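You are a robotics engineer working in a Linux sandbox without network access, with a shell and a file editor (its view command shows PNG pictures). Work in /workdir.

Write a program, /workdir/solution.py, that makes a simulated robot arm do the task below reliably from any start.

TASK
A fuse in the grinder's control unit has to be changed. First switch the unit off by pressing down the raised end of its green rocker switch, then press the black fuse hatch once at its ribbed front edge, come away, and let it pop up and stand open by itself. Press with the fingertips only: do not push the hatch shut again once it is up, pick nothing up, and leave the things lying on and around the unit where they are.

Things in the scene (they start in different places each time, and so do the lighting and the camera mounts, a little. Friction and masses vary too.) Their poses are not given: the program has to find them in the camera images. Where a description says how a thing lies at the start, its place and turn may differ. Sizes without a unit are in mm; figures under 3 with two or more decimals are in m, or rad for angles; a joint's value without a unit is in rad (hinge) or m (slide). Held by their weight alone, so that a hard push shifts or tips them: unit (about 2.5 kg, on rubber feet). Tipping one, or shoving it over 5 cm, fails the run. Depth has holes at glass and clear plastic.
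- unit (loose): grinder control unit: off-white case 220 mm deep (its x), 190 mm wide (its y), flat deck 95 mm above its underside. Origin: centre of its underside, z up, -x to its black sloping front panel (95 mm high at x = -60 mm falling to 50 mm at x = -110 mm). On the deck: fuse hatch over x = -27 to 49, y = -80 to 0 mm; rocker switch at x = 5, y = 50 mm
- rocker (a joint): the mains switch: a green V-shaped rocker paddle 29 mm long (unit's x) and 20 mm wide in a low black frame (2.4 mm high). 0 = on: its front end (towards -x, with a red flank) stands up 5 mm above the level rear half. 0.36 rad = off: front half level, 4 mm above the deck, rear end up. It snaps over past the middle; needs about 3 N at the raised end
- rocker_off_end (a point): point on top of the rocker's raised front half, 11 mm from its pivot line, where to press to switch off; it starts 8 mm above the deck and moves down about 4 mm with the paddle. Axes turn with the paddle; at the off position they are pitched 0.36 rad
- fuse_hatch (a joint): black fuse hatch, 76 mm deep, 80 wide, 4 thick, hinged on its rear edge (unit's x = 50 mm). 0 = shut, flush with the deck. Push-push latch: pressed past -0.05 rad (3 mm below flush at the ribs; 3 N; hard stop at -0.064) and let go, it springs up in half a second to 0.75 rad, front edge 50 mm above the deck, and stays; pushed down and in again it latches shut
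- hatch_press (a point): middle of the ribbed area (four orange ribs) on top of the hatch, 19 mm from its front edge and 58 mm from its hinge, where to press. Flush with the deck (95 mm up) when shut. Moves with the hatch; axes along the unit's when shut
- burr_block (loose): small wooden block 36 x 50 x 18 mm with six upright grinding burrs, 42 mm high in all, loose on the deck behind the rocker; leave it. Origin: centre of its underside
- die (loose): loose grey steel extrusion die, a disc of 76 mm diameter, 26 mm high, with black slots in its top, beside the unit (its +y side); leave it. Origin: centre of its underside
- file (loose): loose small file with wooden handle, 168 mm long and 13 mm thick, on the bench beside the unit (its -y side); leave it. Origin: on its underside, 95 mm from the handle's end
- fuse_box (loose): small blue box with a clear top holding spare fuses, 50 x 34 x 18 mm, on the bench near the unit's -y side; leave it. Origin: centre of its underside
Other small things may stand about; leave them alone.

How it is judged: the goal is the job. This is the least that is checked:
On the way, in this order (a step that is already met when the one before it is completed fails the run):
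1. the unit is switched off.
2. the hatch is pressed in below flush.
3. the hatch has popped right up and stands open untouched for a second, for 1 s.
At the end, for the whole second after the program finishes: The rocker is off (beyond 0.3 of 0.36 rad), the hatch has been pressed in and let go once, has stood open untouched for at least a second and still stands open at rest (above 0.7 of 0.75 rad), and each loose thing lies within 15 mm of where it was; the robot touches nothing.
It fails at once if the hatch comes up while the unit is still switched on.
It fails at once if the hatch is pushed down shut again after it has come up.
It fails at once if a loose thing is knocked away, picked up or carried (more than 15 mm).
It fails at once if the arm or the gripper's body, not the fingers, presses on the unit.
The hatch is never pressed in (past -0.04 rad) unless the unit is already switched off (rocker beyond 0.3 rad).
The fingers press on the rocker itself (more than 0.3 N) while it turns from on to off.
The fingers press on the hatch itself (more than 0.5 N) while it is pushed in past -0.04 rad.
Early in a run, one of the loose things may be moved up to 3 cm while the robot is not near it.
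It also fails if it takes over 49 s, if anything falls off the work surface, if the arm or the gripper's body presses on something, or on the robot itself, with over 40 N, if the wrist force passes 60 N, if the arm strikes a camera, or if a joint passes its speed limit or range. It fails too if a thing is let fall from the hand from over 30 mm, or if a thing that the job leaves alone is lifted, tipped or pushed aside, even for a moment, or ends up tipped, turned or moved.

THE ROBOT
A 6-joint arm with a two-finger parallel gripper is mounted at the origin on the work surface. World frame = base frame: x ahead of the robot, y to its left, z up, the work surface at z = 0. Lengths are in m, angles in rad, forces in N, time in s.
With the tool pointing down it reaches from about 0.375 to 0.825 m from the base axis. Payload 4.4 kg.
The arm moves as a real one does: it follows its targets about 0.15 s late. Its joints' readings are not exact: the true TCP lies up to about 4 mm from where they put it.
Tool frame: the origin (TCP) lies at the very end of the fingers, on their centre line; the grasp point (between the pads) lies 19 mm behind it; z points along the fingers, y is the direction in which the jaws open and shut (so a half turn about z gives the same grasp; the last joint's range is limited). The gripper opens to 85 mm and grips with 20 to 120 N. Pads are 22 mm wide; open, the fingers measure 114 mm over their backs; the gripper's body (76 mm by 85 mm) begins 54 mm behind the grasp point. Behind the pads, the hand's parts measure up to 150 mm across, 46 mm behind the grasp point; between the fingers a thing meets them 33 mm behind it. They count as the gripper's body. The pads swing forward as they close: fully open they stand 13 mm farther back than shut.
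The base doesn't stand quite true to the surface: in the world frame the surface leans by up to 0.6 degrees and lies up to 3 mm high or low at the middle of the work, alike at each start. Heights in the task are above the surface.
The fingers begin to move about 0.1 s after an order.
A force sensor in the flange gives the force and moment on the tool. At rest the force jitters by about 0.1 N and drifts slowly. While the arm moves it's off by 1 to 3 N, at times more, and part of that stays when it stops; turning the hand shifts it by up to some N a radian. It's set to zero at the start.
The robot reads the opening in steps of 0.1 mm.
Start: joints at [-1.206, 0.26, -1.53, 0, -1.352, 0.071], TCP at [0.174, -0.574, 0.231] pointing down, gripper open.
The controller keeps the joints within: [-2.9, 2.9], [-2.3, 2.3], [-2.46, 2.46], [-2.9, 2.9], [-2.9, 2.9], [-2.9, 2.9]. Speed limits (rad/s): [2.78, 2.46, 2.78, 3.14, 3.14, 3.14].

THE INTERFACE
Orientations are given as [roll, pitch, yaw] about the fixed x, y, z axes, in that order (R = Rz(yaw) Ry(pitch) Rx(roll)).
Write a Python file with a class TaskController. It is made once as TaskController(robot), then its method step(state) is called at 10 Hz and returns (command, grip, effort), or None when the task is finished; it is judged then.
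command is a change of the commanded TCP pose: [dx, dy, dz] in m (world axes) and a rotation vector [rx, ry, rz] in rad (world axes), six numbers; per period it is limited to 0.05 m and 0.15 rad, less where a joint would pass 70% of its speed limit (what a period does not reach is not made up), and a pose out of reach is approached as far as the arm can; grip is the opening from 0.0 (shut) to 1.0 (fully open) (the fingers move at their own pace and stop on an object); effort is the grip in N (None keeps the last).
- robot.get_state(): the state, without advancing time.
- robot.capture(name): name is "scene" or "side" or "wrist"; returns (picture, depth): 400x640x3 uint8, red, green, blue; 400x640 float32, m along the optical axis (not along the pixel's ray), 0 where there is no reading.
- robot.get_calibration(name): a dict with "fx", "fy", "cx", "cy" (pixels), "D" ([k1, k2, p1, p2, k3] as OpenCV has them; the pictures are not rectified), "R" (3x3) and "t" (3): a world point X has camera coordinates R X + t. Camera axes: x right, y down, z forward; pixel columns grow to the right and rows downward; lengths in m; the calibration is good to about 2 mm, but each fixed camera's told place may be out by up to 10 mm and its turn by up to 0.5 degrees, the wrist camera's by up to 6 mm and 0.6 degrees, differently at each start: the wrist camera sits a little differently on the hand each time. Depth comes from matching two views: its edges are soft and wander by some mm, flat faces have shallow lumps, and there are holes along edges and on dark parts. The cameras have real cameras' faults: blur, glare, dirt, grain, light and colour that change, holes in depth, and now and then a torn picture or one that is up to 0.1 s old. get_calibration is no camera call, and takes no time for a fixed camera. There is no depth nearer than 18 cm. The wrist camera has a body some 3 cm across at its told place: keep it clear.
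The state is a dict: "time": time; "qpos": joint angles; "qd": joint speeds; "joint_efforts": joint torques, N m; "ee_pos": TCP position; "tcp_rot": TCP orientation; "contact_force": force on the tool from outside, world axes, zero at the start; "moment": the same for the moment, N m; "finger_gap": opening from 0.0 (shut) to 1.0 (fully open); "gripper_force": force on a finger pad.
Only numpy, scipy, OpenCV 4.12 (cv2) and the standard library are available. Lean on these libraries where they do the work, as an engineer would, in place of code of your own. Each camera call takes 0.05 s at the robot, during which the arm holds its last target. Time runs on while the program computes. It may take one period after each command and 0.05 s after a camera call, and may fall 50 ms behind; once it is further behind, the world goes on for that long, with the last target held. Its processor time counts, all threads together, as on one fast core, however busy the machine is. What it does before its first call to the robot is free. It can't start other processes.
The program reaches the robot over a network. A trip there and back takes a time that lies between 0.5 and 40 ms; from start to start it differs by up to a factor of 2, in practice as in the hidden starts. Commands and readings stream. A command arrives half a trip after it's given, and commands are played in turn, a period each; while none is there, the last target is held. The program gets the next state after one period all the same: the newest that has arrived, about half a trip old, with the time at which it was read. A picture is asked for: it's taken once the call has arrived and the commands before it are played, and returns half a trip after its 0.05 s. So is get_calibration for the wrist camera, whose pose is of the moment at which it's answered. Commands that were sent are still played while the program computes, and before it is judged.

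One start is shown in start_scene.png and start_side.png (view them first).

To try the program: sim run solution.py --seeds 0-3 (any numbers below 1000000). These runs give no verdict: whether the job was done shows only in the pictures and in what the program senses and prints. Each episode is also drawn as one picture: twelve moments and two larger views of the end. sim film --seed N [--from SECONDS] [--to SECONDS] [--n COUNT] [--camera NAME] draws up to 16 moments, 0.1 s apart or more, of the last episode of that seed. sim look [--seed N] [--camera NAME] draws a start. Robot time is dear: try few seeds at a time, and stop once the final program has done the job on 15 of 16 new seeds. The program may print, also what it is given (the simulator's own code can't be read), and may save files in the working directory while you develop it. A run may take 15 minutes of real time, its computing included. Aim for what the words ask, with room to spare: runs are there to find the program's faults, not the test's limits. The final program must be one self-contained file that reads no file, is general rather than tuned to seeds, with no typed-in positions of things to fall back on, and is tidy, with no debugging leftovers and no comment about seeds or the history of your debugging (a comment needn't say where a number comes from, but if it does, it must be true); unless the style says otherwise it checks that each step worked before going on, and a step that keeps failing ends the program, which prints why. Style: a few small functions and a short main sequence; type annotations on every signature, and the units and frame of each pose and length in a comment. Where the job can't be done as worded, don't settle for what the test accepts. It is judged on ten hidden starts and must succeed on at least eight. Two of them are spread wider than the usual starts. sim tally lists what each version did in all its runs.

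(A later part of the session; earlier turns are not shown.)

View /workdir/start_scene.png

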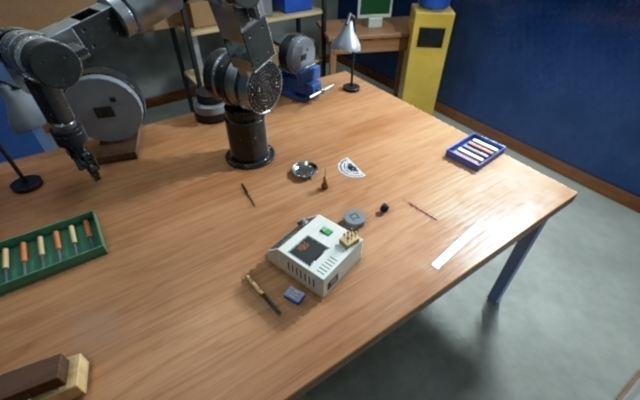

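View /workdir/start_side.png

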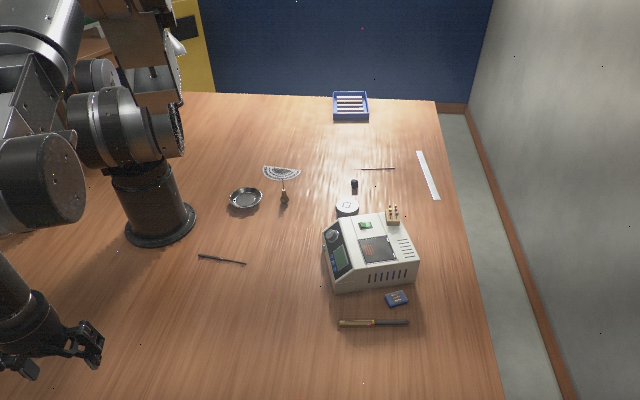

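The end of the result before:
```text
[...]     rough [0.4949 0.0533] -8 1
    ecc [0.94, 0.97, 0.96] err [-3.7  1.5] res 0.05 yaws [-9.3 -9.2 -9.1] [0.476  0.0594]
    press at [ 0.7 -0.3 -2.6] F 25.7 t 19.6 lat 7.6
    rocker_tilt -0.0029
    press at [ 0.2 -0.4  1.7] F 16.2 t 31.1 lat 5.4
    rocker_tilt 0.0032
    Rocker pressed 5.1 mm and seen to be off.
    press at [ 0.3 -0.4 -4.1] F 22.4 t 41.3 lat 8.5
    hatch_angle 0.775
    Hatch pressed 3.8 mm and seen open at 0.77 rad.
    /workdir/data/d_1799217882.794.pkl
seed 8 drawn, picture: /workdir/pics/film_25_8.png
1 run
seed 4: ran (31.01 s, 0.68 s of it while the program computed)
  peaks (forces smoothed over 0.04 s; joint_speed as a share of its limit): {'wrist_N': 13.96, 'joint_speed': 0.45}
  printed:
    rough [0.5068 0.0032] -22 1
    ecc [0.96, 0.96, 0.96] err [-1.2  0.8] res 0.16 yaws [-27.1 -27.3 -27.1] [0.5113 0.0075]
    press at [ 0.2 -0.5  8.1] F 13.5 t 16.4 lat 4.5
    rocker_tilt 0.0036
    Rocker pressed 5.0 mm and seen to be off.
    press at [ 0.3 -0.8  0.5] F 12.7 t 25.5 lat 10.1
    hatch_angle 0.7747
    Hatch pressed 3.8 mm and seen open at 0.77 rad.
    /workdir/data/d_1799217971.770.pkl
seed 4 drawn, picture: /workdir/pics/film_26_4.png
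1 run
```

```bash
cd /workdir; cat > lg3.py <<'E'
import glob,pickle,cv2,numpy as np
import solution as S
np.set_printoptions(suppress=True,linewidth=250,precision=1)
class R:
    def __init__(s,a): s.a=a
    def capture(s,n): return s.a[:2]
    def get_calibration(s,n): return s.a[2]
for f in sorted(glob.glob('data/d_*'))[-2:]:
    v,log=pickle.load(open(f,'rb'))
    V=[S.View(R(a),n,np.zeros(2)) for n,a,t in v]
    d=S.search(V[0],[t._replace(yaw=y) for t in S.plateaus(V[0]) for y in np.linspace(-3.14,3.14,48)])
    d=S.measure(V[3],d); d2=S.measure(V[-4],d); print('shift after rocker',(d2.xy-d.xy)*1e3,np.degrees(d2.yaw-d.yaw).round(2))
    A=V[-4].plan(d,440,.0005);B=V[-1].plan(d,440,.0005)
    for name,(r,c) in (('rocker',(np.s_[275:365],np.s_[180:290])),('vents',(np.s_[50:230],np.s_[340:400]))):
        a=A[r,c];b=B[r,c]; w=cv2.findTransformECC(a,b,np.eye(2,3,dtype='f4'),cv2.MOTION_TRANSLATION)[1]; print(name,'after hatch mm',w[:,2]*.5)
F=np.array([s['contact_force'] for s,c in log]); i=np.flatnonzero(F[:,2]>8)[-1]
for s,c in log[i-8:i+8]: print(round(s['time'],1),(s['ee_pos']-[*c[:2],0])*1e3,s['contact_force']-F[i-30])
E
python3 lg3.py; awk 'length>110' solution.py; sed -n '1,62p;212,400p' solution.py
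```

```text
shift after rocker [0. 0.] 0.08
rocker after hatch mm [1.1 0.1]
vents after hatch mm [0.9 0.5]
shift after rocker [ 0.1 -0.1] 0.04
rocker after hatch mm [0.8 0. ]
"""Switch the grinder's control unit off, then press its fuse hatch so that it pops up.

The fixed cameras find the unit roughly. The wrist camera then measures it with the hand
turned three ways, which also reveals that camera's mounting error. Both presses are made
with the shut fingertips, down to the stop, and are checked in the wrist camera's depth.

Lengths are in m, angles in rad, forces in N, times in s. Frames:
  world: the robot's base frame, z up.
  deck:  the unit's origin and x (front to rear) and y axes, with heights from its deck.
  hand:  the world frame turned about z by the tool's yaw; the wrist camera is on its +x side.
"""
from __future__ import annotations

from typing import Any, Callable, Generator, NamedTuple

import cv2
import numpy as np

Spot = tuple[float, float]  # x, y; m, deck frame
Box = tuple[float, float, float, float]  # x from, x to, y from, y to; m, deck frame
Steps = Generator[np.ndarray, None, Any]  # yields one TCP pose change (m, rad; world) a period

# The unit (m, deck frame).
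DECK_HEIGHT = 0.095  # above the bench
CLEAR_DECK: Box = (-0.045, 0.020, -0.085, 0.085)  # well in front of the burr block
HATCH: Box = (-0.027, 0.049, -0.080, 0.0)
HATCH_MIDDLE: Box = (0.0, 0.028, -0.070, -0.010)  # covered by the hatch, shut or open
HINGE_X = 0.050
RIBS: list[Box] = [(x - 0.0012, x + 0.0012, -0.057, -0.023) for x in (-0.017, -0.011, -0.005, 0.001)]
ROCKER: Box = (-0.0095, 0.0195, 0.040, 0.060)
ROCKER_FRONT: Box = (-0.007, 0.000, 0.044, 0.056)
ROCKER_REAR: Box = (0.010, 0.017, 0.044, 0.056)
ROCKER_TOP = 0.009  # height of the raised end

# Places for the TCP (m, deck frame). The fingertips reach 11 mm to either side along x,
# so on the rocker they cover the raised end and stay clear of the half that has to rise.
ROCKER_PRESS: Spot = (-0.012, 0.050)
HATCH_PRESS: Spot = (-0.010, -0.040)
SURVEY_SPOT: Spot = (0.010, -0.012)  # middle of hatch and rocker together
SURVEY_HEIGHT = 0.165
CHECK_HEIGHT = 0.100  # for looking at the open hatch
CLEAR_HEIGHT = 0.080  # above the open hatch and the burrs

SETBACK = 0.035  # m along the hand's -x, so that the fingers do not hide what is looked at
SURVEY_TURN = 1.1  # rad, the hand's turn to either side
PRESS_MARGIN = 0.013  # m, allowance for height error above and below a press
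PRESS_SPEED = 0.004  # m/s
LOADED_SPEED = 0.0015  # m/s, when pushing harder than STOP_FORCE
PRESS_STROKE = 0.003  # m; rocker and hatch both travel at least this far to their stops
TOUCH_FORCE = 1.5  # N, from which the stroke is counted
STOP_FORCE = 8.0  # N, felt at a stop; rocker and hatch both give way at about 3 N
FORCE_LIMIT = 25.0  # N, for a latch that catches part of the way down
GRIP_EFFORT = 40.0  # N
PERIOD = 0.1  # s
TRIES = 3


class Failure(Exception):
    """A step that did not work; the message says why."""


def turn(yaw: float) -> np.ndarray:
    return float(np.median(np.arctan2(height, HINGE_X - x))) if len(x) >= 20 else np.nan


class Arm:
    """Motions of the hand, pointing down. Positions are the TCP's (m, world)."""

    def __init__(self, state: dict) -> None:
        self.state = state
        self.position = np.array(state["ee_pos"], float)  # as commanded
        self.yaw = float(state["tcp_rot"][2])  # as commanded; rad, world

    def command(self, position: np.ndarray, yaw: float) -> np.ndarray:
        """The pose change that takes the commanded pose to position and yaw (rad, world)."""
        change = np.append(position - self.position, [0, 0, yaw - self.yaw])
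        self.position, self.yaw = position, yaw
        return change

    def wait(self, seconds: float) -> Steps:
        """Hold the commanded pose."""
        for _ in range(round(seconds / PERIOD)):
            yield np.zeros(6)

    def move(self, goal: np.ndarray, yaw: float) -> Steps:
        """Go to goal and yaw (rad, world) on a minimum-jerk arc about the base."""
        start, end = (np.array([np.hypot(p[0], p[1]), np.arctan2(p[1], p[0]), p[2], a])
                      for p, a in ((self.position, self.yaw), (goal, yaw)))
        length = np.linalg.norm((end - start)[:3] * [1, max(start[0], end[0]), 1])
        seconds = max(0.5, 3.8 * np.sqrt(length), length / 0.25, abs(yaw - self.yaw) / 0.75)
        for s in np.linspace(0, 1, int(np.ceil(seconds / PERIOD)) + 1)[1:]:
            radius, bearing, z, angle = start + (end - start) * s**3 * (10 - 15 * s + 6 * s**2)
            yield self.command(np.append(turn(bearing) @ [radius, 0], z), angle)

    def settle(self) -> Steps:
        """Wait up to 1.5 s for the arm to rest at its target; returns the distance left (m)."""
        yield from self.wait(0.2)
        for _ in range(13):
            yield from self.wait(PERIOD)
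            miss = np.linalg.norm(self.state["ee_pos"] - self.position)
            if miss < 0.0015 and np.abs(self.state["qd"]).max() < 0.01:
                break
        return miss

    def go(self, goal: np.ndarray, yaw: float) -> Steps:
        """Move to goal and yaw (rad, world) and come to rest there."""
        for _ in range(TRIES):
            yield from self.move(goal, yaw)
            if (yield from self.settle()) < 0.004:
                return
            self.position = np.array(self.state["ee_pos"], float)
        raise Failure(f"the arm does not reach {np.round(goal, 3)} m")

    def push_down(self, lowest: float) -> Steps:
        """Creep down to a stop, at most to lowest (m, world z); returns the stroke made (m)."""
        resting = []
        for _ in range(3):
            resting.append(self.state["contact_force"][2])
            yield from self.wait(PERIOD)
        touched = None  # m, world z
        while True:
            force, z = self.state["contact_force"][2] - np.mean(resting), self.state["ee_pos"][2]
            if touched is None and force > TOUCH_FORCE:
                touched = z
            stroke = 0.0 if touched is None else touched - z
            if force > (STOP_FORCE if stroke > PRESS_STROKE else FORCE_LIMIT) or self.position[2] < lowest:
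                return stroke
            speed = PRESS_SPEED if force < STOP_FORCE else LOADED_SPEED
            yield self.command(self.position - [0, 0, speed * PERIOD], self.yaw)


class TaskController:
    """Plays the job one period at a time, with the fingers shut throughout."""

    def __init__(self, robot: Any) -> None:
        self.robot = robot
        self.arm = Arm(robot.get_state())
        self.wrist_error = np.zeros(2)  # told less true place of the wrist camera; m, hand frame
        self.steps = self.job()

    def step(self, state: dict) -> tuple[np.ndarray, float, float] | None:
        """The next command, grip and effort; None when the job is done or given up."""
        self.arm.state = state
        try:
            return next(self.steps), 0.0, GRIP_EFFORT
        except StopIteration:
            return None
        except Failure as failure:
            print(f"Stopped: {failure}.")
            return None

    def job(self) -> Steps:
        """The main sequence."""
        deck = self.find_unit()
        deck = yield from self.survey(deck)
        deck = yield from self.switch_off(deck)
        yield from self.open_hatch(deck)

    def find_unit(self) -> Deck:
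        """The deck's rough pose (world), from the fixed cameras."""
        yaws = np.linspace(-np.pi, np.pi, 48, endpoint=False)
        for name in ("scene", "side") * TRIES:
            view = View(self.robot, name, np.zeros(2))
            deck = search(view, [top._replace(yaw=yaw) for top in plateaus(view) for yaw in yaws])
            if deck is not None:
                return deck
        raise Failure("the fixed cameras do not show the unit")

    def survey(self, deck: Deck) -> Steps:
        """Measure the unit at three turns of the hand until they agree; returns the deck's pose."""
        middle = deck.hand_yaw()
        sightings = []
        for yaw in (middle - SURVEY_TURN, middle + SURVEY_TURN, middle) * TRIES:
            deck = yield from self.locate(deck, yaw)
            sightings.append((yaw, deck))
            error = camera_error(sightings[-3:]) if len(sightings) >= 3 else None
            if error is not None:
                self.wrist_error = error
                return deck._replace(xy=deck.xy - turn(yaw) @ error)
        raise Failure("the wrist camera's views of the unit disagree")

    def switch_off(self, deck: Deck) -> Steps:
        """Press the rocker until it is seen to be off; returns the deck's latest pose."""
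        for _ in range(TRIES):
            stroke = yield from self.press(deck, ROCKER_PRESS, ROCKER_TOP)
            deck = yield from self.locate(deck, self.arm.yaw)
            if 0.0015 < self.read(rocker_tilt, deck) < 0.005:
                print(f"Rocker pressed {stroke * 1000:.1f} mm and seen to be off.")
                return deck
        raise Failure("the rocker is not seen to be off, so the hatch was left shut")

    def open_hatch(self, deck: Deck) -> Steps:
        """Press the hatch and see it stand open; press again only if it is seen to be shut."""
        for _ in range(TRIES):
            stroke = yield from self.press(deck, HATCH_PRESS, 0.0)
            yield from self.aim(deck.point(*HATCH_PRESS, CHECK_HEIGHT), self.arm.yaw)
            yield from self.arm.wait(1.0)
            angle = self.read(hatch_angle, deck)
            if angle > 0.7:
                print(f"Hatch pressed {stroke * 1000:.1f} mm and seen open at {angle:.2f} rad.")
                return
            if not abs(angle) < 0.1:
                raise Failure(f"the hatch is seen neither open nor shut ({angle:.2f} rad)")
            deck = yield from self.locate(deck, self.arm.yaw)
        raise Failure("the hatch stays shut")

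    def press(self, deck: Deck, spot: Spot, top: float) -> Steps:
        """Press a spot at height top (m, deck frame) and rise clear; returns the stroke (m)."""
        yaw = deck.hand_yaw()
        yield from self.arm.go(deck.point(*spot, top + PRESS_MARGIN), yaw)
        stroke = yield from self.arm.push_down(deck.z + top - 2 * PRESS_STROKE - PRESS_MARGIN)
        eased = self.arm.position + [0, 0, 2 * PRESS_STROKE]  # a quick start would drag the tips
        yield from self.arm.move(eased, yaw)
        yield from self.arm.move(deck.point(*spot, CLEAR_HEIGHT), yaw)
        return stroke

    def locate(self, deck: Deck, yaw: float) -> Steps:
        """Measure the deck's pose (world) from above, with the hand at yaw (rad, world)."""
        for _ in range(TRIES):
            yield from self.aim(deck.point(*SURVEY_SPOT, SURVEY_HEIGHT), yaw)
            seen = measure(self.look(), deck)
            if seen is not None:
                well_aimed = np.linalg.norm(seen.xy - deck.xy) < 0.025
                deck = seen
                if well_aimed:
                    return deck
        raise Failure("the wrist camera does not show the hatch and the rocker")

    def aim(self, over: np.ndarray, yaw: float) -> Steps:
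        """Give the wrist camera a free view of what lies below a point (m, world)."""
        yield from self.arm.go(over - np.append(turn(yaw) @ [SETBACK, 0], 0), yaw)

    def look(self) -> View:
        """A wrist view, corrected for the camera's error as far as it is known."""
        return View(self.robot, "wrist", turn(self.arm.yaw) @ self.wrist_error)

    def read(self, gauge: Callable[[View, Deck], float], deck: Deck) -> float:
        """The median of a gauge over three wrist views; NaN if none gives a reading."""
        readings = [gauge(self.look(), deck) for _ in range(3)]
        return np.nan if np.isnan(readings).all() else float(np.nanmedian(readings))
Traceback (most recent call last):
  File "/workdir/lg3.py", line 15, in <module>
    a=A[r,c];b=B[r,c]; w=cv2.findTransformECC(a,b,np.eye(2,3,dtype='f4'),cv2.MOTION_TRANSLATION)[1]; print(name,'after hatch mm',w[:,2]*.5)
                         ~~~~~~~~~~~~~~~~~~~~^^^^^^^^^^^^^^^^^^^^^^^^^^^^^^^^^^^^^^^^^^^^^^^^^^^
cv2.error: OpenCV(4.12.0) /io/opencv/modules/video/src/ecc.cpp:589: error: (-7:Iterations do not converge) The algorithm stopped before its convergence. The correlation is going to be minimized. Images may be uncorrelated or non-overlapped in function 'findTransformECC'
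```

```bash
cd /workdir; sim run solution.py --seeds 100-107
```

```text
seed 100: ran (34.1 s, 0.63 s of it while the program computed)
  peaks (forces smoothed over 0.04 s; joint_speed as a share of its limit): {'wrist_N': 16.77, 'joint_speed': 0.45}
  printed:
    Rocker pressed 5.0 mm and seen to be off.
    Hatch pressed 4.1 mm and seen open at 0.77 rad.
seed 101: ran (34.5 s, 0.65 s of it while the program computed)
  peaks (forces smoothed over 0.04 s; joint_speed as a share of its limit): {'wrist_N': 19.52, 'joint_speed': 0.45}
  printed:
    Rocker pressed 5.0 mm and seen to be off.
    Hatch pressed 3.8 mm and seen open at 0.78 rad.
seed 102: ran (31.59 s, 0.66 s of it while the program computed)
  peaks (forces smoothed over 0.04 s; joint_speed as a share of its limit): {'wrist_N': 15.48, 'joint_speed': 0.46}
  printed:
    Rocker pressed 5.1 mm and seen to be off.
    Hatch pressed 4.1 mm and seen open at 0.77 rad.
seed 103: ran (32.07 s, 0.68 s of it while the program computed)
  peaks (forces smoothed over 0.04 s; joint_speed as a share of its limit): {'wrist_N': 16.05, 'joint_speed': 0.45}
  printed:
    Rocker pressed 5.1 mm and seen to be off.
    Hatch pressed 4.2 mm and seen open at 0.78 rad.
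seed 104: ran (34.31 s, 0.86 s of it while the program computed)
  peaks (forces smoothed over 0.04 s; joint_speed as a share of its limit): {'wrist_N': 15.91, 'joint_speed': 0.45}
  printed:
    Rocker pressed 5.0 mm and seen to be off.
    Hatch pressed 4.1 mm and seen open at 0.77 rad.
seed 105: ran (34.13 s, 0.62 s of it while the program computed)
  peaks (forces smoothed over 0.04 s; joint_speed as a share of its limit): {'wrist_N': 15.64, 'joint_speed': 0.45}
  printed:
    Rocker pressed 5.1 mm and seen to be off.
    Hatch pressed 4.0 mm and seen open at 0.76 rad.
seed 106: ran (32.93 s, 0.57 s of it while the program computed)
  peaks (forces smoothed over 0.04 s; joint_speed as a share of its limit): {'wrist_N': 29.22, 'joint_speed': 0.45}
  printed:
    Rocker pressed 5.1 mm and seen to be off.
    Hatch pressed 2.4 mm and seen open at 0.78 rad.
seed 107: ran (32.22 s, 0.62 s of it while the program computed)
  peaks (forces smoothed over 0.04 s; joint_speed as a share of its limit): {'wrist_N': 17.15, 'joint_speed': 0.45}
  printed:
    Rocker pressed 4.8 mm and seen to be off.
    Hatch pressed 4.1 mm and seen open at 0.77 rad.
seed 100 drawn, picture: /workdir/pics/film_34_100.png
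seed 101 drawn, picture: /workdir/pics/film_34_101.png
seed 102 drawn, picture: /workdir/pics/film_34_102.png
seed 103 drawn, picture: /workdir/pics/film_34_103.png
seed 104 drawn, picture: /workdir/pics/film_34_104.png
seed 105 drawn, picture: /workdir/pics/film_34_105.png
seed 106 drawn, picture: /workdir/pics/film_34_106.png
seed 107 drawn, picture: /workdir/pics/film_34_107.png
8 run
```

```bash
cd /workdir; sim film --seed 106 --from 25.5 --to 28.5 --n 16 --camera wrist; cp $(ls -t pics/part* | head -1) b.png; sim run dev.py --seeds 106; cat > tr.py <<'E'
import glob,pickle,numpy as np
np.set_printoptions(suppress=True,linewidth=250,precision=1)
v,log=pickle.load(open(sorted(glob.glob('data/d_*'))[-1],'rb'))
F=np.array([s['contact_force'] for s,c in log]); i=np.flatnonzero(F[:,2]>8)[-1]
for s,c in log[i-36:i+6]: print(round(s['time'],1),round(c[2]*1e3,1),(s['ee_pos']-[*c[:2],0])*1e3,s['contact_force'])
E
python3 tr.py
```

View /workdir/b.png

```text
picture: /workdir/pics/part_3_106.png
seed 106: ran (32.93 s, 0.57 s of it while the program computed)
  peaks (forces smoothed over 0.04 s; joint_speed as a share of its limit): {'wrist_N': 29.22, 'joint_speed': 0.45}
  printed:
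    rough [ 0.5086 -0.2701] -38 1
    ecc [0.95, 0.97, 0.95] err [-1.2  0.6] res 0.18 yaws [-38.  -38.3 -38. ] [ 0.509  -0.2607]
    press at [ 0.4 -0.5  2.4] F 15.9 t 16.9 lat 7.7
    rocker_tilt 0.0031
    Rocker pressed 5.1 mm and seen to be off.
    press at [ 0.1 -0.6 -3.6] F 29.6 t 27.4 lat 13.2
    hatch_angle 0.7771
    Hatch pressed 2.4 mm and seen open at 0.78 rad.
    /workdir/data/d_1799218217.475.pkl
seed 106 drawn, picture: /workdir/pics/film_35_106.png
1 run
23.8 104.3 [ -0.1  -0.6 105.8] [-1.3 -0.6  0.5]
23.9 103.9 [  0.   -0.7 105.6] [-1.1 -0.8  0.7]
24.0 103.5 [  0.2  -0.7 105.3] [-1.4 -0.4  0.6]
24.1 103.1 [  0.3  -0.8 105.1] [-1.7 -0.8  0.6]
24.2 102.7 [  0.1  -0.7 104.4] [-1.7 -1.2  0.5]
24.3 102.3 [ -0.4  -0.4 103.6] [-1.2 -0.6  0. ]
24.4 101.9 [ -0.4  -0.4 103.2] [-1.7 -0.7 -0. ]
24.5 101.5 [ -0.3  -0.5 102.9] [-1.4 -0.8  0.6]
24.6 101.1 [ -0.1  -0.6 102.7] [-1.6 -1.3 -0.2]
24.7 100.7 [ -0.   -0.6 102.4] [-1.5 -0.7  0.4]
24.8 100.3 [  0.1  -0.7 102.1] [-1.4 -0.6  0.2]
24.9 99.9 [  0.3  -0.8 101.8] [-1.7 -0.5  0.4]
25.0 99.5 [  0.2  -0.8 101.4] [-1.4 -0.7  0.4]
25.1 99.1 [ -0.4  -0.5 100.5] [-1.4 -0.4 -0.2]
25.2 98.7 [ -0.5  -0.4 100. ] [-1.3 -0.2  0.5]
25.3 98.3 [-0.3 -0.5 99.7] [-1.  -0.4  0.4]
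25.4 97.9 [-0.2 -0.5 99.4] [-0.8 -0.7  0.3]
25.5 97.5 [-0.1 -0.6 99.1] [-1.4 -0.4  0.5]
25.6 97.1 [ 0.1 -0.7 98.9] [-0.8 -0.9  0.9]
25.7 96.7 [ 0.2 -0.7 98.6] [-1.1 -0.9  0.7]
25.8 96.3 [ 0.3 -0.8 98.3] [-1.4 -0.4  0.6]
25.9 95.9 [-0.1 -0.6 97.5] [-1.3 -0.4  0.3]
26.0 95.5 [-0.6 -0.6 96.8] [-1.3 -0.7  0.2]
26.1 95.1 [-0.6 -0.7 96.5] [-2.3  0.8  2.4]
26.2 94.7 [-0.3 -0.5 96.3] [-3.5 -1.   2.3]
26.3 94.3 [-0.1 -0.5 96. ] [-3.5 -1.   2.8]
26.4 93.9 [ 0.  -0.5 95.7] [-4.   0.4  2.4]
26.5 93.5 [ 0.1 -0.5 95.4] [-5.2  1.2  4.8]
26.6 93.1 [ 0.1 -0.5 95.1] [-6.8  2.   8.1]
26.7 92.9 [ 0.1 -0.6 94.9] [-8.1  2.8 11.8]
26.8 92.8 [ 0.2 -0.6 94.8] [-9.4  3.2 15.2]
26.9 92.6 [ 0.2 -0.6 94.6] [-10.2   4.1  17.5]
27.0 92.5 [ 0.2 -0.6 94.6] [-11.4   4.3  19. ]
27.1 92.3 [ 0.2 -0.6 94.5] [-11.9   4.7  19.9]
27.2 92.2 [ 0.2 -0.6 94.5] [-12.    5.3  21.3]
27.3 92.0 [ 0.2 -0.6 94.4] [-12.2   5.8  22.9]
27.4 92.4 [ 0.1 -0.6 94.1] [-10.9   4.4  29.6]
27.5 94.0 [ 0.5 -0.8 93.4] [-1.3 -0.8  3.6]
27.6 96.1 [ 0.4 -0.7 92.9] [ 1.  -2.5  5.7]
27.7 97.7 [ 0.4 -0.7 92.9] [ 1.1 -2.7  5.7]
27.8 98.0 [ 0.4 -0.7 92.9] [ 0.8 -2.2  5.4]
27.9 98.6 [-0.8 -0.1 92.9] [ 2.6 -2.1  3.8]
```

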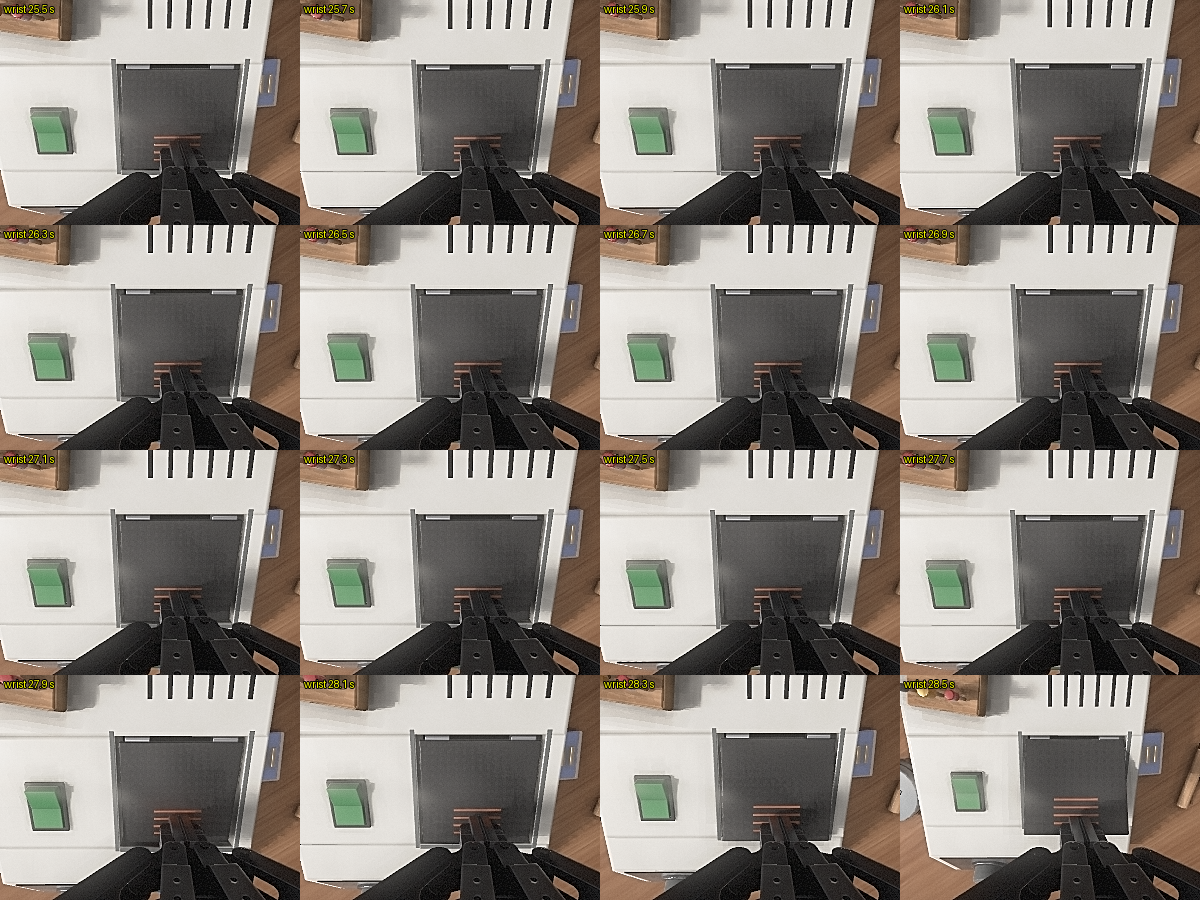

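```bash
cd /workdir; cat dev.py - > e5.py <<'E'

B2=TaskController
class TaskController(B2):
    def open_hatch(s,d):
        global PRESS_SPEED,PRESS_MARGIN,PRESS_STROKE
        PRESS_SPEED=.002;PRESS_MARGIN=.009;PRESS_STROKE=.004
        for i in range(10): yield np.array([0,0,0,*(turn(d.yaw)@[0,-.015]),0])
        n=len(s.log)
        yield from s.press(d,(-.004,-.04),0.)
        L=[l[0] for l in s.log[n:]]; F=np.array([l['contact_force'][2] for l in L]); i=int(np.argmax(F))
        print(' '.join(f"{l['ee_pos'][2]*1e3:.1f}:{l['contact_force'][2]:.1f}" for l in L[max(0,i-36):i+13]))
        yield from s.arm.wait(.5)
        s.read(hatch_angle,d)
E
sim run e5.py --seeds 106
```

```text
seed 106: ran (35.15 s, 0.68 s of it while the program computed)
  peaks (forces smoothed over 0.04 s; joint_speed as a share of its limit): {'wrist_N': 15.06, 'joint_speed': 0.45}
  printed:
    rough [ 0.5086 -0.2701] -38 1
    ecc [0.95, 0.97, 0.95] err [-1.3  0.6] res 0.21 yaws [-38.  -38.2 -38. ] [ 0.5091 -0.2607]
    press at [ 0.3 -0.6  2.4] F 15.6 t 16.9 lat 8.3
    rocker_tilt 0.0032
    Rocker pressed 5.0 mm and seen to be off.
    press at [ 0.2 -0.4 -5. ] F 11.0 t 31.8 lat 9.4
    99.0:0.1 99.0:-0.0 99.0:-0.3 99.1:0.2 99.1:0.2 98.5:0.4 97.4:1.3 97.1:1.9 97.1:1.8 97.1:2.2 97.1:1.9 97.1:1.7 97.1:2.1 96.6:2.0 96.2:2.2 96.0:3.4 96.0:3.2 96.0:3.3 96.0:3.1 95.9:2.1 95.3:2.5 94.8:2.6 94.4:2.4 94.3:2.8 94.3:2.6 94.3:2.4 94.1:2.3 93.9:2.4 93.8:2.2 93.6:2.4 93.1:5.1 93.0:6.2 92.9:7.1 92.8:8.4 92.7:10.4 92.7:11.0 92.7:11.0 92.7:10.8 92.8:9.3 93.2:2.1 94.0:1.0 96.1:0.9 101.3:-1.7 111.3:-1.0 124.7:-0.9 139.0:-0.0 152.8:1.3 164.4:0.1 172.5:0.6
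    hatch_angle 0.7703
    /workdir/data/d_1799218345.635.pkl
seed 106 drawn, picture: /workdir/pics/film_36_106.png
1 run
```

```bash
cd /workdir; cat > k.py <<'E'
import glob,pickle,numpy as np
Q=[];P=[]
for f in glob.glob('data/d_*'):
    for s,c in pickle.load(open(f,'rb'))[1]:
        if abs(s['qpos'][3])<.005: Q.append(s['qpos']);P.append(s['ee_pos'])
Q=np.array(Q);P=np.array(P); w=np.hypot(P[:,0],P[:,1])*1j+P[:,2]
def B(q2,q3,q5): return np.stack([np.ones_like(q2)+0j,np.exp(1j*q2),np.exp(1j*(q2-q3)),np.exp(1j*(q2-q3-q5))],-1)
A=B(Q[:,1],Q[:,2],Q[:,4]); c=np.linalg.lstsq(A,w,rcond=None)[0]; print(c.round(3),abs(A@c-w).max(), 'min r run',w.imag.min())
q2,q3=np.meshgrid(np.linspace(-1,1.5,800),np.linspace(-2.46,-.3,800))
for lean in (0,.11):
  W=B(q2,q3,q2-q3-np.pi+lean)@c
  for z in (.095,.2,.26):
    m=abs(W.real-z)<.002; print(lean,z,W.imag[m].min().round(3),W.imag[m].max().round(3))
E
python3 k.py
python3 - <<'E'
s=open('solution.py').read()
def rep(a,b):
    global s
    assert s.count(a)==1,a
    s=s.replace(a,b)
rep("import numpy as np\n","import numpy as np\nfrom scipy.spatial.transform import Rotation\n")
rep('''# Places for the TCP (m, deck frame). The fingertips reach 11 mm to either side along x,
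# so on the rocker they cover the raised end and stay clear of the half that has to rise.
ROCKER_PRESS: Spot = (-0.012, 0.050)
HATCH_PRESS: Spot = (-0.010, -0.040)
''','''# Places for the TCP (m, deck frame). The fingertips reach 11 mm to either side along x.
# On the rocker they cover the raised end and stay clear of the half that has to rise.
# On the hatch they lean, so that their front edge bears on the ribs, far from the hinge.
ROCKER_PRESS: Spot = (-0.012, 0.050)
HATCH_PRESS: Spot = (-0.004, -0.040)
HATCH_LEAN = 0.12  # rad towards the unit's front; more than the pressed hatch slopes
''')
rep("PRESS_STROKE = 0.003  # m; rocker and hatch both travel at least this far to their stops","PRESS_STROKE = 0.0037  # m; rocker and hatch both travel farther than this to their stops")
rep("FORCE_LIMIT = 25.0","FORCE_LIMIT = 32.0")
rep('''    """Motions of the hand, pointing down. Positions are the TCP's (m, world)."""
''','''    """Motions of the hand, pointing about down.

    A pose is the TCP's position (m, world) and the tool's yaw and pitch (rad, world).
    """
''')
a=s.index('        self.position = np.array(state["ee_pos"], float)  # as commanded'); b=s.index('    def wait(')
s=s[:a]+'''        self.position = np.array(state["ee_pos"], float)  # the pose as commanded
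        _, self.pitch, self.yaw = state["tcp_rot"]

    def command(self, position: np.ndarray, yaw: float, pitch: float) -> np.ndarray:
        """The change (m, rad; world) that takes the commanded pose to the given one."""
        old, new = Rotation.from_euler("xyz", [[np.pi, self.pitch, self.yaw], [np.pi, pitch, yaw]])
        change = np.append(position - self.position, (new * old.inv()).as_rotvec())
        self.position, self.yaw, self.pitch = position, yaw, pitch
        return change

'''+s[b:]
a=s.index('    def move('); b=s.index('    def settle(')
s=s[:a]+'''    def move(self, goal: np.ndarray, yaw: float, pitch: float) -> Steps:
        """Go to a pose on a minimum-jerk arc about the base."""
        start, end = (np.array([np.hypot(p[0], p[1]), np.arctan2(p[1], p[0]), p[2], *angles])
                      for p, *angles in ((self.position, self.yaw, self.pitch), (goal, yaw, pitch)))
        length = np.linalg.norm((end - start)[:3] * [1, max(start[0], end[0]), 1])  # m
        seconds = max(0.5, 3.8 * np.sqrt(length), length / 0.25, abs(yaw - self.yaw) / 0.75,
                      abs(pitch - self.pitch) / 0.1)
        for s in np.linspace(0, 1, int(np.ceil(seconds / PERIOD)) + 1)[1:]:
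            radius, bearing, z, *angles = start + (end - start) * s**3 * (10 - 15 * s + 6 * s**2)
            yield self.command(np.append(turn(bearing) @ [radius, 0], z), *angles)

'''+s[b:]
rep('''    def go(self, goal: np.ndarray, yaw: float) -> Steps:
        """Move to goal and yaw (rad, world) and come to rest there."""
        for _ in range(TRIES):
            yield from self.move(goal, yaw)
''','''    def go(self, goal: np.ndarray, yaw: float, pitch: float = 0.0) -> Steps:
        """Move to a pose and come to rest there."""
        for _ in range(TRIES):
            yield from self.move(goal, yaw, pitch)
''')
rep("speed * PERIOD], self.yaw)","speed * PERIOD], self.yaw, self.pitch)")
rep("self.press(deck, ROCKER_PRESS, ROCKER_TOP)","self.press(deck, ROCKER_PRESS, top=ROCKER_TOP)")
rep("self.press(deck, HATCH_PRESS, 0.0)","self.press(deck, HATCH_PRESS, lean=HATCH_LEAN)")
a=s.index('    def press('); b=s.index('    def locate(')
s=s[:a]+'''    def press(self, deck: Deck, spot: Spot, top: float = 0.0, lean: float = 0.0) -> Steps:
        """Press a spot and rise clear; returns the stroke (m).

        top: the spot's height (m, deck frame). lean: the hand's, towards the unit's front (rad).
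        """
        yaw = deck.hand_yaw()
        pitch = -lean * np.cos(yaw - deck.yaw)
        yield from self.arm.go(deck.point(*spot, top + PRESS_MARGIN), yaw, pitch)
        stroke = yield from self.arm.push_down(deck.z + top - 2 * PRESS_STROKE - PRESS_MARGIN)
        eased = self.arm.position + [0, 0, 2 * PRESS_STROKE]  # a quick start would drag the tips
        yield from self.arm.move(eased, yaw, pitch)
        yield from self.arm.move(deck.point(*spot, CLEAR_HEIGHT), yaw, pitch)
        return stroke

'''+s[b:]
open('solution.py','w').write(s)
E
sed -i 's/def press(s,d,spot,top):/def press(s,d,spot,**kw):/; s/super().press(d,spot,top)/super().press(d,spot,**kw)/' mkdev.sh; sh mkdev.sh; sim run dev.py --seeds 106; python3 tr.py | tail -26
```

```text
[0.345+0.002j 0.374+0.j    0.514-0.001j 0.364+0.j   ] 0.00015819602986138755 min r run 0.3917150661169187
0 0.095 0.306 0.873
0 0.2 0.24 0.853
0 0.26 0.195 0.835
0.11 0.095 0.347 0.914
0.11 0.2 0.283 0.894
0.11 0.26 0.235 0.876
seed 106: ran (33.98 s, 0.71 s of it while the program computed)
  peaks (forces smoothed over 0.04 s; joint_speed as a share of its limit): {'wrist_N': 23.29, 'joint_speed': 0.45}
  printed:
    rough [ 0.5086 -0.2701] -38 1
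    ecc [0.95, 0.97, 0.95] err [-1.2  0.6] res 0.21 yaws [-38.  -38.2 -38. ] [ 0.5091 -0.2607]
    press at [ 0.2 -0.7  2.4] F 14.9 t 16.6 lat 8.8
    rocker_tilt 0.0033
    Rocker pressed 5.0 mm and seen to be off.
    press at [ 0.5 -0.6 -3.1] F 22.4 t 27.9 lat 8.5
    hatch_angle 0.7715
    Hatch pressed 4.4 mm and seen open at 0.77 rad.
    /workdir/data/d_1799218443.487.pkl
seed 106 drawn, picture: /workdir/pics/film_37_106.png
1 run
26.8 94.7 [-0.1 -0.9 96.5] [-3.4  0.5  2.2]
26.9 94.3 [ 0.1 -0.9 96.2] [-3.2  0.3  1.8]
27.0 93.9 [ 0.4 -0.7 95.9] [-4.4 -1.2  3.1]
27.1 93.7 [ 0.4 -0.6 95.4] [-4.4 -3.6  8.7]
27.2 93.6 [ 0.4 -0.6 95.1] [-4.6 -3.8 13.7]
27.3 93.4 [ 0.4 -0.6 95. ] [-6.  -2.9 14.9]
27.4 93.3 [ 0.5 -0.6 95. ] [-6.6 -2.8 15.8]
27.5 93.1 [ 0.5 -0.6 94.9] [-7.1 -2.3 17.3]
27.6 93.0 [ 0.5 -0.6 94.8] [-7.7 -1.8 18.5]
27.7 92.8 [ 0.5 -0.6 94.7] [-8.4 -1.5 19.6]
27.8 92.7 [ 0.5 -0.6 94.7] [-9.2 -1.2 20.9]
27.9 92.5 [ 0.5 -0.6 94.6] [-9.9 -0.7 22.4]
28.0 92.1 [ 0.7 -0.6 94. ] [-1.  -1.1  2.2]
28.1 91.7 [ 0.3 -0.3 93.2] [ 0.1 -1.   2.4]
28.2 91.3 [ 0.2 -0.3 92.8] [ 2.4 -2.7  6.4]
28.3 91.8 [ 0.3 -0.3 92.7] [ 0.6 -1.4  8.9]
28.4 93.7 [ 0.4 -0.4 92.5] [-2.1 -0.2 11. ]
28.5 96.4 [ 0.4 -0.4 92.5] [-2.  -0.3 11.3]
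28.6 98.3 [ 0.4 -0.4 92.5] [-2.2 -0.1 11.8]
28.7 98.7 [ 0.4 -0.4 92.5] [-2.4  0.  11.8]
28.8 99.3 [ 0.2 -0.3 92.5] [ 3.4 -3.  11.3]
28.9 102.3 [-0.  -0.2 92.8] [ 4.1 -3.9  7.3]
29.0 108.9 [-1.   0.3 93.1] [ 0.7 -1.3  1.6]
29.1 119.0 [-3.1  1.3 94.2] [ 0.4 -1.7  1.5]
29.2 131.5 [-5.   2.1 98.4] [-0.9 -0.5 -0.9]
29.3 144.9 [ -4.2   1.5 108.5] [-0.7 -0.6 -0.4]
```

```bash
cd /workdir; md5sum solution.py; sim run solution.py --seeds 200-207 | grep -v drawn
```

```text
fdd245c8fb7d55121e9e143cc2e4c646  solution.py
seed 200: ran (34.08 s, 1.0 s of it while the program computed)
  peaks (forces smoothed over 0.04 s; joint_speed as a share of its limit): {'wrist_N': 15.87, 'joint_speed': 0.44}
  printed:
    Rocker pressed 5.1 mm and seen to be off.
    Hatch pressed 3.7 mm and seen open at 0.77 rad.
seed 201: ran (32.91 s, 0.92 s of it while the program computed)
  peaks (forces smoothed over 0.04 s; joint_speed as a share of its limit): {'wrist_N': 15.78, 'joint_speed': 0.45}
  printed:
    Rocker pressed 4.6 mm and seen to be off.
    Hatch pressed 4.4 mm and seen open at 0.77 rad.
seed 202: ran (32.78 s, 0.97 s of it while the program computed)
  peaks (forces smoothed over 0.04 s; joint_speed as a share of its limit): {'wrist_N': 15.9, 'joint_speed': 0.45}
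  printed:
    Rocker pressed 5.1 mm and seen to be off.
    Hatch pressed 4.2 mm and seen open at 0.76 rad.
seed 203: ran (31.47 s, 0.91 s of it while the program computed)
  peaks (forces smoothed over 0.04 s; joint_speed as a share of its limit): {'wrist_N': 17.32, 'joint_speed': 0.45}
  printed:
    Rocker pressed 5.0 mm and seen to be off.
    Hatch pressed 4.4 mm and seen open at 0.77 rad.
seed 204: ran (33.43 s, 0.93 s of it while the program computed)
  peaks (forces smoothed over 0.04 s; joint_speed as a share of its limit): {'wrist_N': 13.64, 'joint_speed': 0.45}
  printed:
    Rocker pressed 4.9 mm and seen to be off.
    Hatch pressed 4.5 mm and seen open at 0.77 rad.
seed 205: ran (34.78 s, 0.88 s of it while the program computed)
  peaks (forces smoothed over 0.04 s; joint_speed as a share of its limit): {'wrist_N': 15.89, 'joint_speed': 0.45}
  printed:
    Rocker pressed 4.7 mm and seen to be off.
    Hatch pressed 4.6 mm and seen open at 0.78 rad.
seed 206: ran (33.63 s, 0.88 s of it while the program computed)
  peaks (forces smoothed over 0.04 s; joint_speed as a share of its limit): {'wrist_N': 16.03, 'joint_speed': 0.46}
  printed:
    Rocker pressed 4.7 mm and seen to be off.
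    Hatch pressed 4.2 mm and seen open at 0.77 rad.
seed 207: ran (33.74 s, 1.42 s of it while the program computed)
  peaks (forces smoothed over 0.04 s; joint_speed as a share of its limit): {'wrist_N': 16.22, 'joint_speed': 0.46}
  printed:
    Rocker pressed 4.8 mm and seen to be off.
    Hatch pressed 4.6 mm and seen open at 0.79 rad.
8 run
```

```bash
cd /workdir; sim run solution.py --seeds 208-215 | grep -v drawn; python3 - <<'E'
import cv2,glob,numpy as np,os
t=[]
for s in range(200,216):
    im=cv2.imread(max(glob.glob(f'pics/film_*_{s}.png'),key=os.path.getmtime))
    t.append(np.hstack([im[:225,:300],im[450:675,900:],cv2.resize(im[675:,:600],(300,225),interpolation=cv2.INTER_AREA)]))
cv2.imwrite('a.png',np.vstack([np.hstack(t[i:i+2]) for i in range(0,16,2)]))
E
```

View /workdir/a.png

```text
seed 208: ran (36.85 s, 1.01 s of it while the program computed)
  peaks (forces smoothed over 0.04 s; joint_speed as a share of its limit): {'wrist_N': 26.38, 'joint_speed': 0.45}
  printed:
    Rocker pressed 5.0 mm and seen to be off.
    Hatch pressed 4.8 mm and seen open at 0.79 rad.
seed 209: ran (35.45 s, 1.1 s of it while the program computed)
  peaks (forces smoothed over 0.04 s; joint_speed as a share of its limit): {'wrist_N': 22.56, 'joint_speed': 0.45}
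  printed:
    Rocker pressed 5.0 mm and seen to be off.
    Hatch pressed 4.5 mm and seen open at 0.78 rad.
seed 210: ran (32.81 s, 0.97 s of it while the program computed)
  peaks (forces smoothed over 0.04 s; joint_speed as a share of its limit): {'wrist_N': 17.4, 'joint_speed': 0.46}
  printed:
    Rocker pressed 5.1 mm and seen to be off.
    Hatch pressed 4.6 mm and seen open at 0.78 rad.
seed 211: ran (33.51 s, 0.92 s of it while the program computed)
  peaks (forces smoothed over 0.04 s; joint_speed as a share of its limit): {'wrist_N': 17.3, 'joint_speed': 0.45}
  printed:
    Rocker pressed 5.1 mm and seen to be off.
    Hatch pressed 4.6 mm and seen open at 0.78 rad.
seed 212: ran (34.3 s, 0.87 s of it while the program computed)
  peaks (forces smoothed over 0.04 s; joint_speed as a share of its limit): {'wrist_N': 14.84, 'joint_speed': 0.45}
  printed:
    Rocker pressed 4.7 mm and seen to be off.
    Hatch pressed 4.7 mm and seen open at 0.78 rad.
seed 213: ran (37.22 s, 0.95 s of it while the program computed)
  peaks (forces smoothed over 0.04 s; joint_speed as a share of its limit): {'wrist_N': 12.61, 'joint_speed': 0.45}
  printed:
    Rocker pressed 5.0 mm and seen to be off.
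    Hatch pressed 4.1 mm and seen open at 0.75 rad.
seed 214: ran (33.87 s, 0.99 s of it while the program computed)
  peaks (forces smoothed over 0.04 s; joint_speed as a share of its limit): {'wrist_N': 16.54, 'joint_speed': 0.45}
  printed:
    Rocker pressed 5.1 mm and seen to be off.
    Hatch pressed 4.6 mm and seen open at 0.76 rad.
seed 215: ran (31.97 s, 0.92 s of it while the program computed)
  peaks (forces smoothed over 0.04 s; joint_speed as a share of its limit): {'wrist_N': 17.16, 'joint_speed': 0.46}
  printed:
    Rocker pressed 5.1 mm and seen to be off.
    Hatch pressed 4.2 mm and seen open at 0.78 rad.
8 run
```

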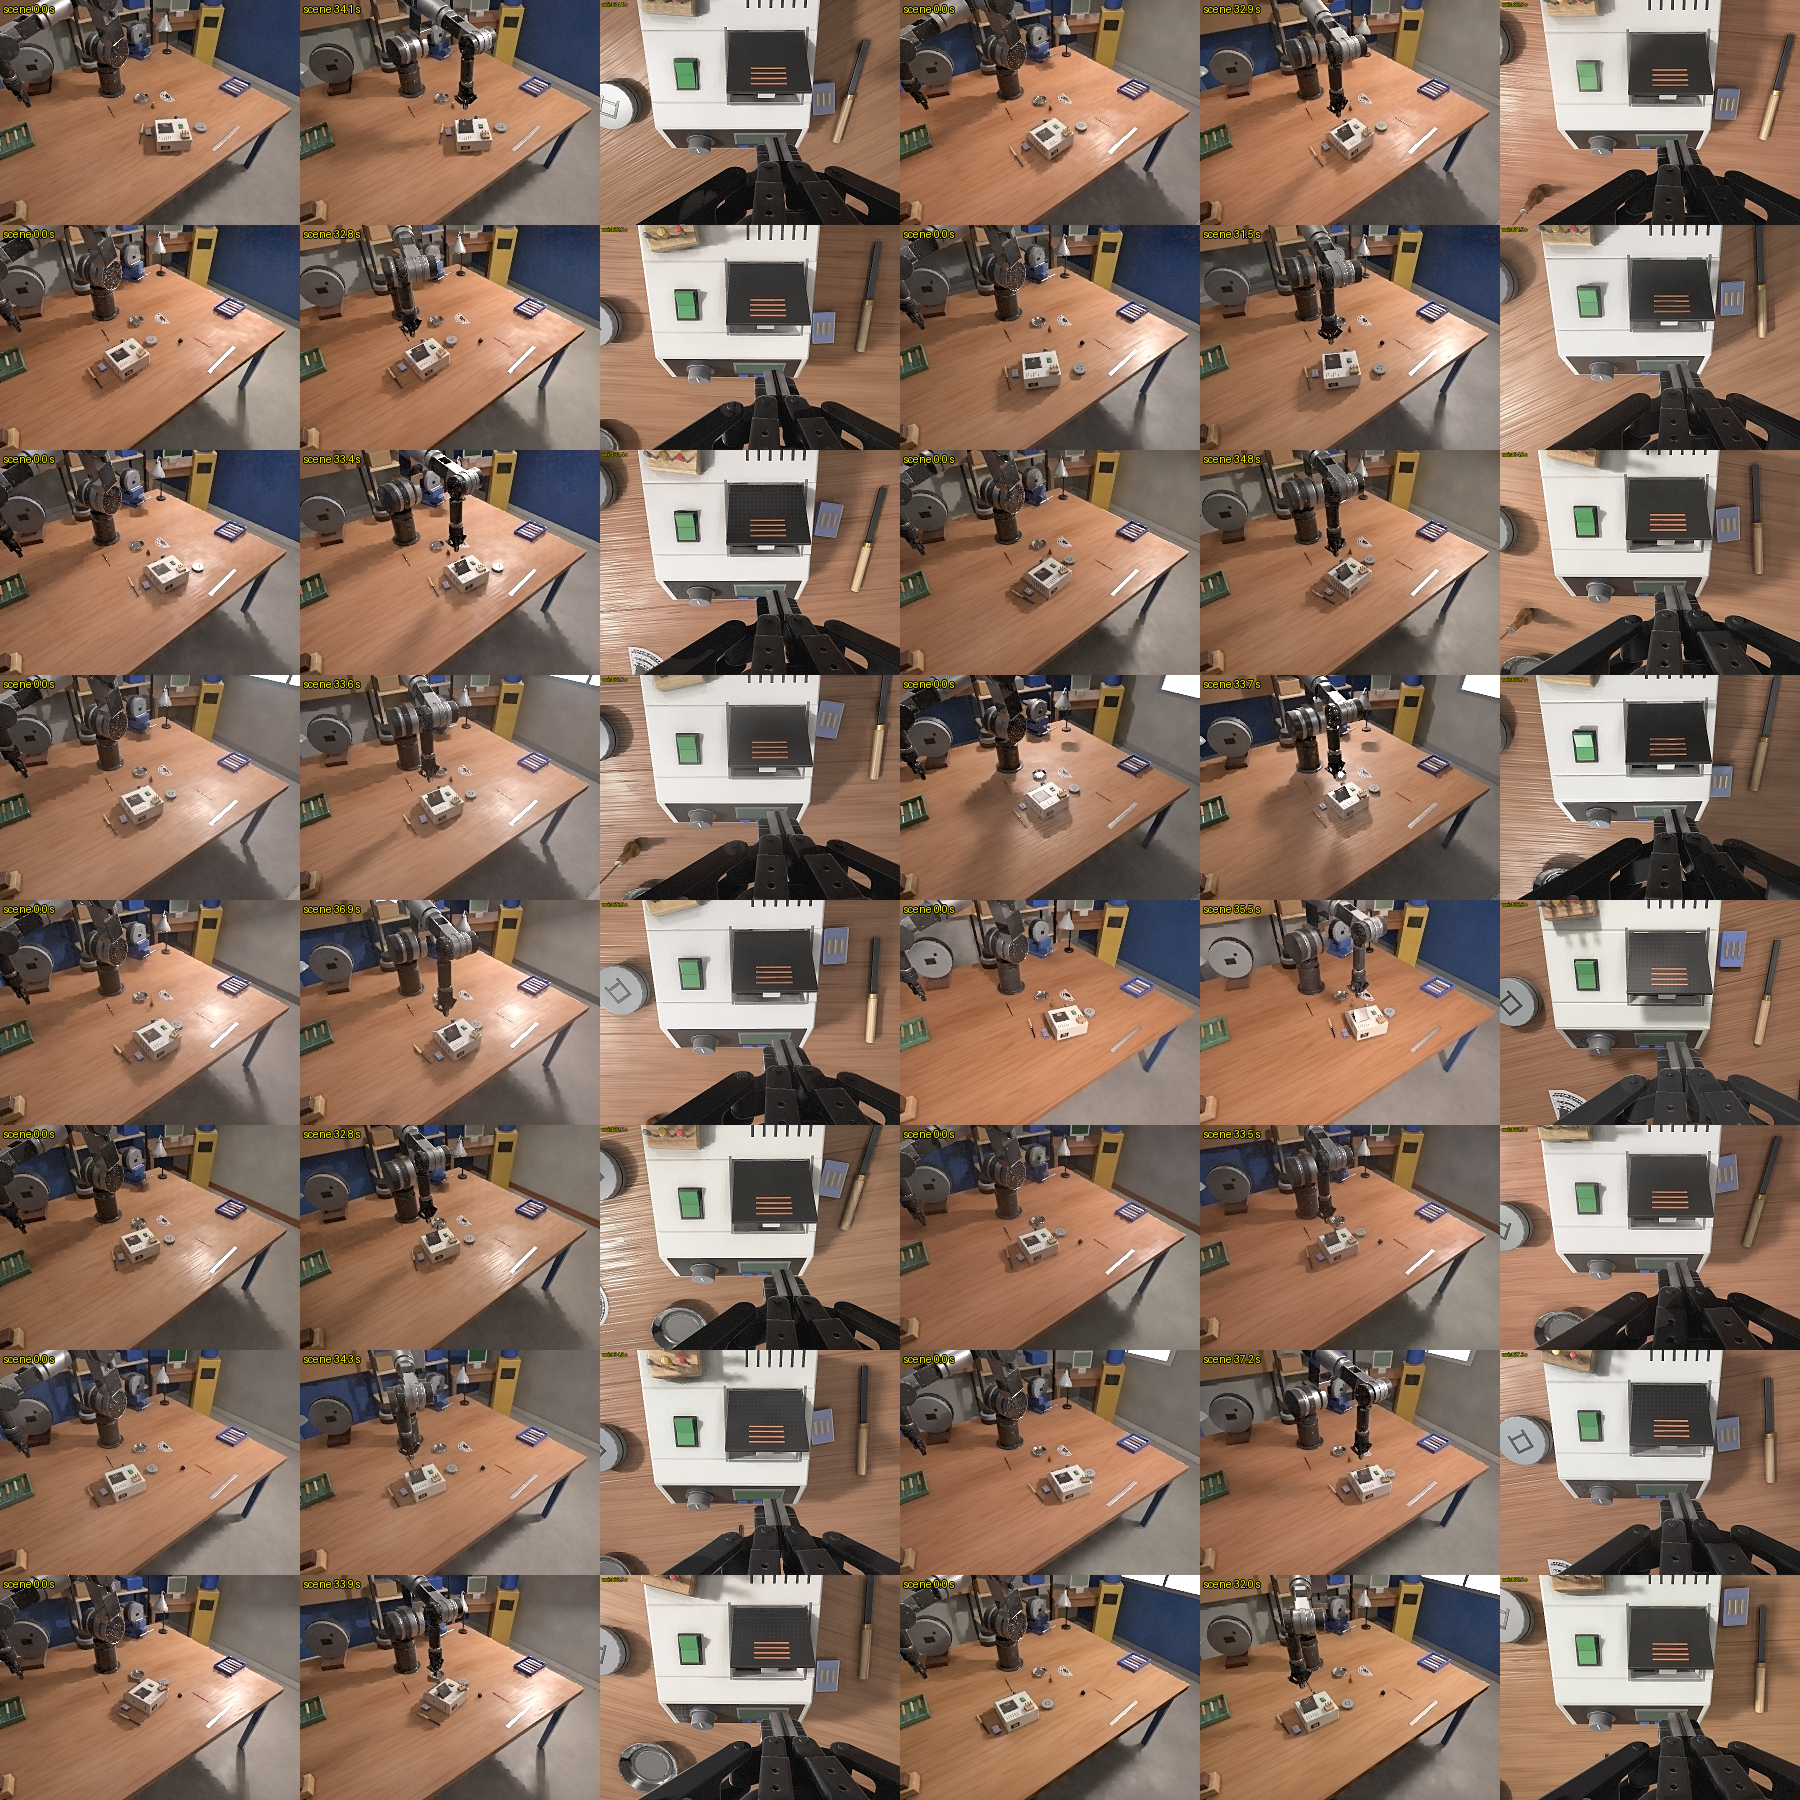

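```bash
cd /workdir; rm -rf data __pycache__ a.png b.png c.png base.py dev.py e[1-5].py f[12].py k.py lg*.py mkdev.sh probe*.py t.py tr.py v.py v2.py; ls; md5sum solution.py; grep -niE "seed|open\(|pickle" solution.py; sim tally | tail -30
```

```text
pics
solution.py
start_scene.png
start_side.png
fdd245c8fb7d55121e9e143cc2e4c646  solution.py
versions 1-4: 17 runs
version 5, e1.py: 1 runs, on seeds 4; peak wrist force 20 N, highest fall 0 mm, largest shift of a thing to be left alone 0 mm
version 6, e2.py: 1 runs, on seeds 4; peak wrist force 19 N, highest fall 0 mm, largest shift of a thing to be left alone 0 mm
version 7, e3.py: 1 runs, on seeds 4; peak wrist force 20 N, highest fall 0 mm, largest shift of a thing to be left alone 0 mm
version 8, e4.py: 2 runs, on seeds 4; peak wrist force 26 N, highest fall 0 mm, largest shift of a thing to be left alone 0 mm
version 9, f1.py: 1 runs, on seeds 8; peak wrist force 48 N, highest fall 0 mm, largest shift of a thing to be left alone 0 mm
version 10, f2.py: 1 runs, on seeds 7; peak wrist force 16 N, highest fall 0 mm, largest shift of a thing to be left alone 0 mm
version 11, f1.py: 1 runs, on seeds 8; peak wrist force 27 N, highest fall 0 mm, largest shift of a thing to be left alone 0 mm
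version 12, dev.py: 2 runs, on seeds 4,106; peak wrist force 29 N, highest fall 0 mm, largest shift of a thing to be left alone 0 mm
version 13, solution.py: 8 runs, on seeds 100-107; peak wrist force 29 N, highest fall 0 mm, largest shift of a thing to be left alone 0 mm
version 14, e5.py: 1 runs, on seeds 106; peak wrist force 15 N, highest fall 0 mm, largest shift of a thing to be left alone 0 mm
version 15, dev.py: 1 runs, on seeds 106; peak wrist force 23 N, highest fall 0 mm, largest shift of a thing to be left alone 0 mm
version 16, solution.py as it stands: 16 runs, on seeds 200-215; peak wrist force 26 N, highest fall 0 mm, largest shift of a thing to be left alone 0 mm
```

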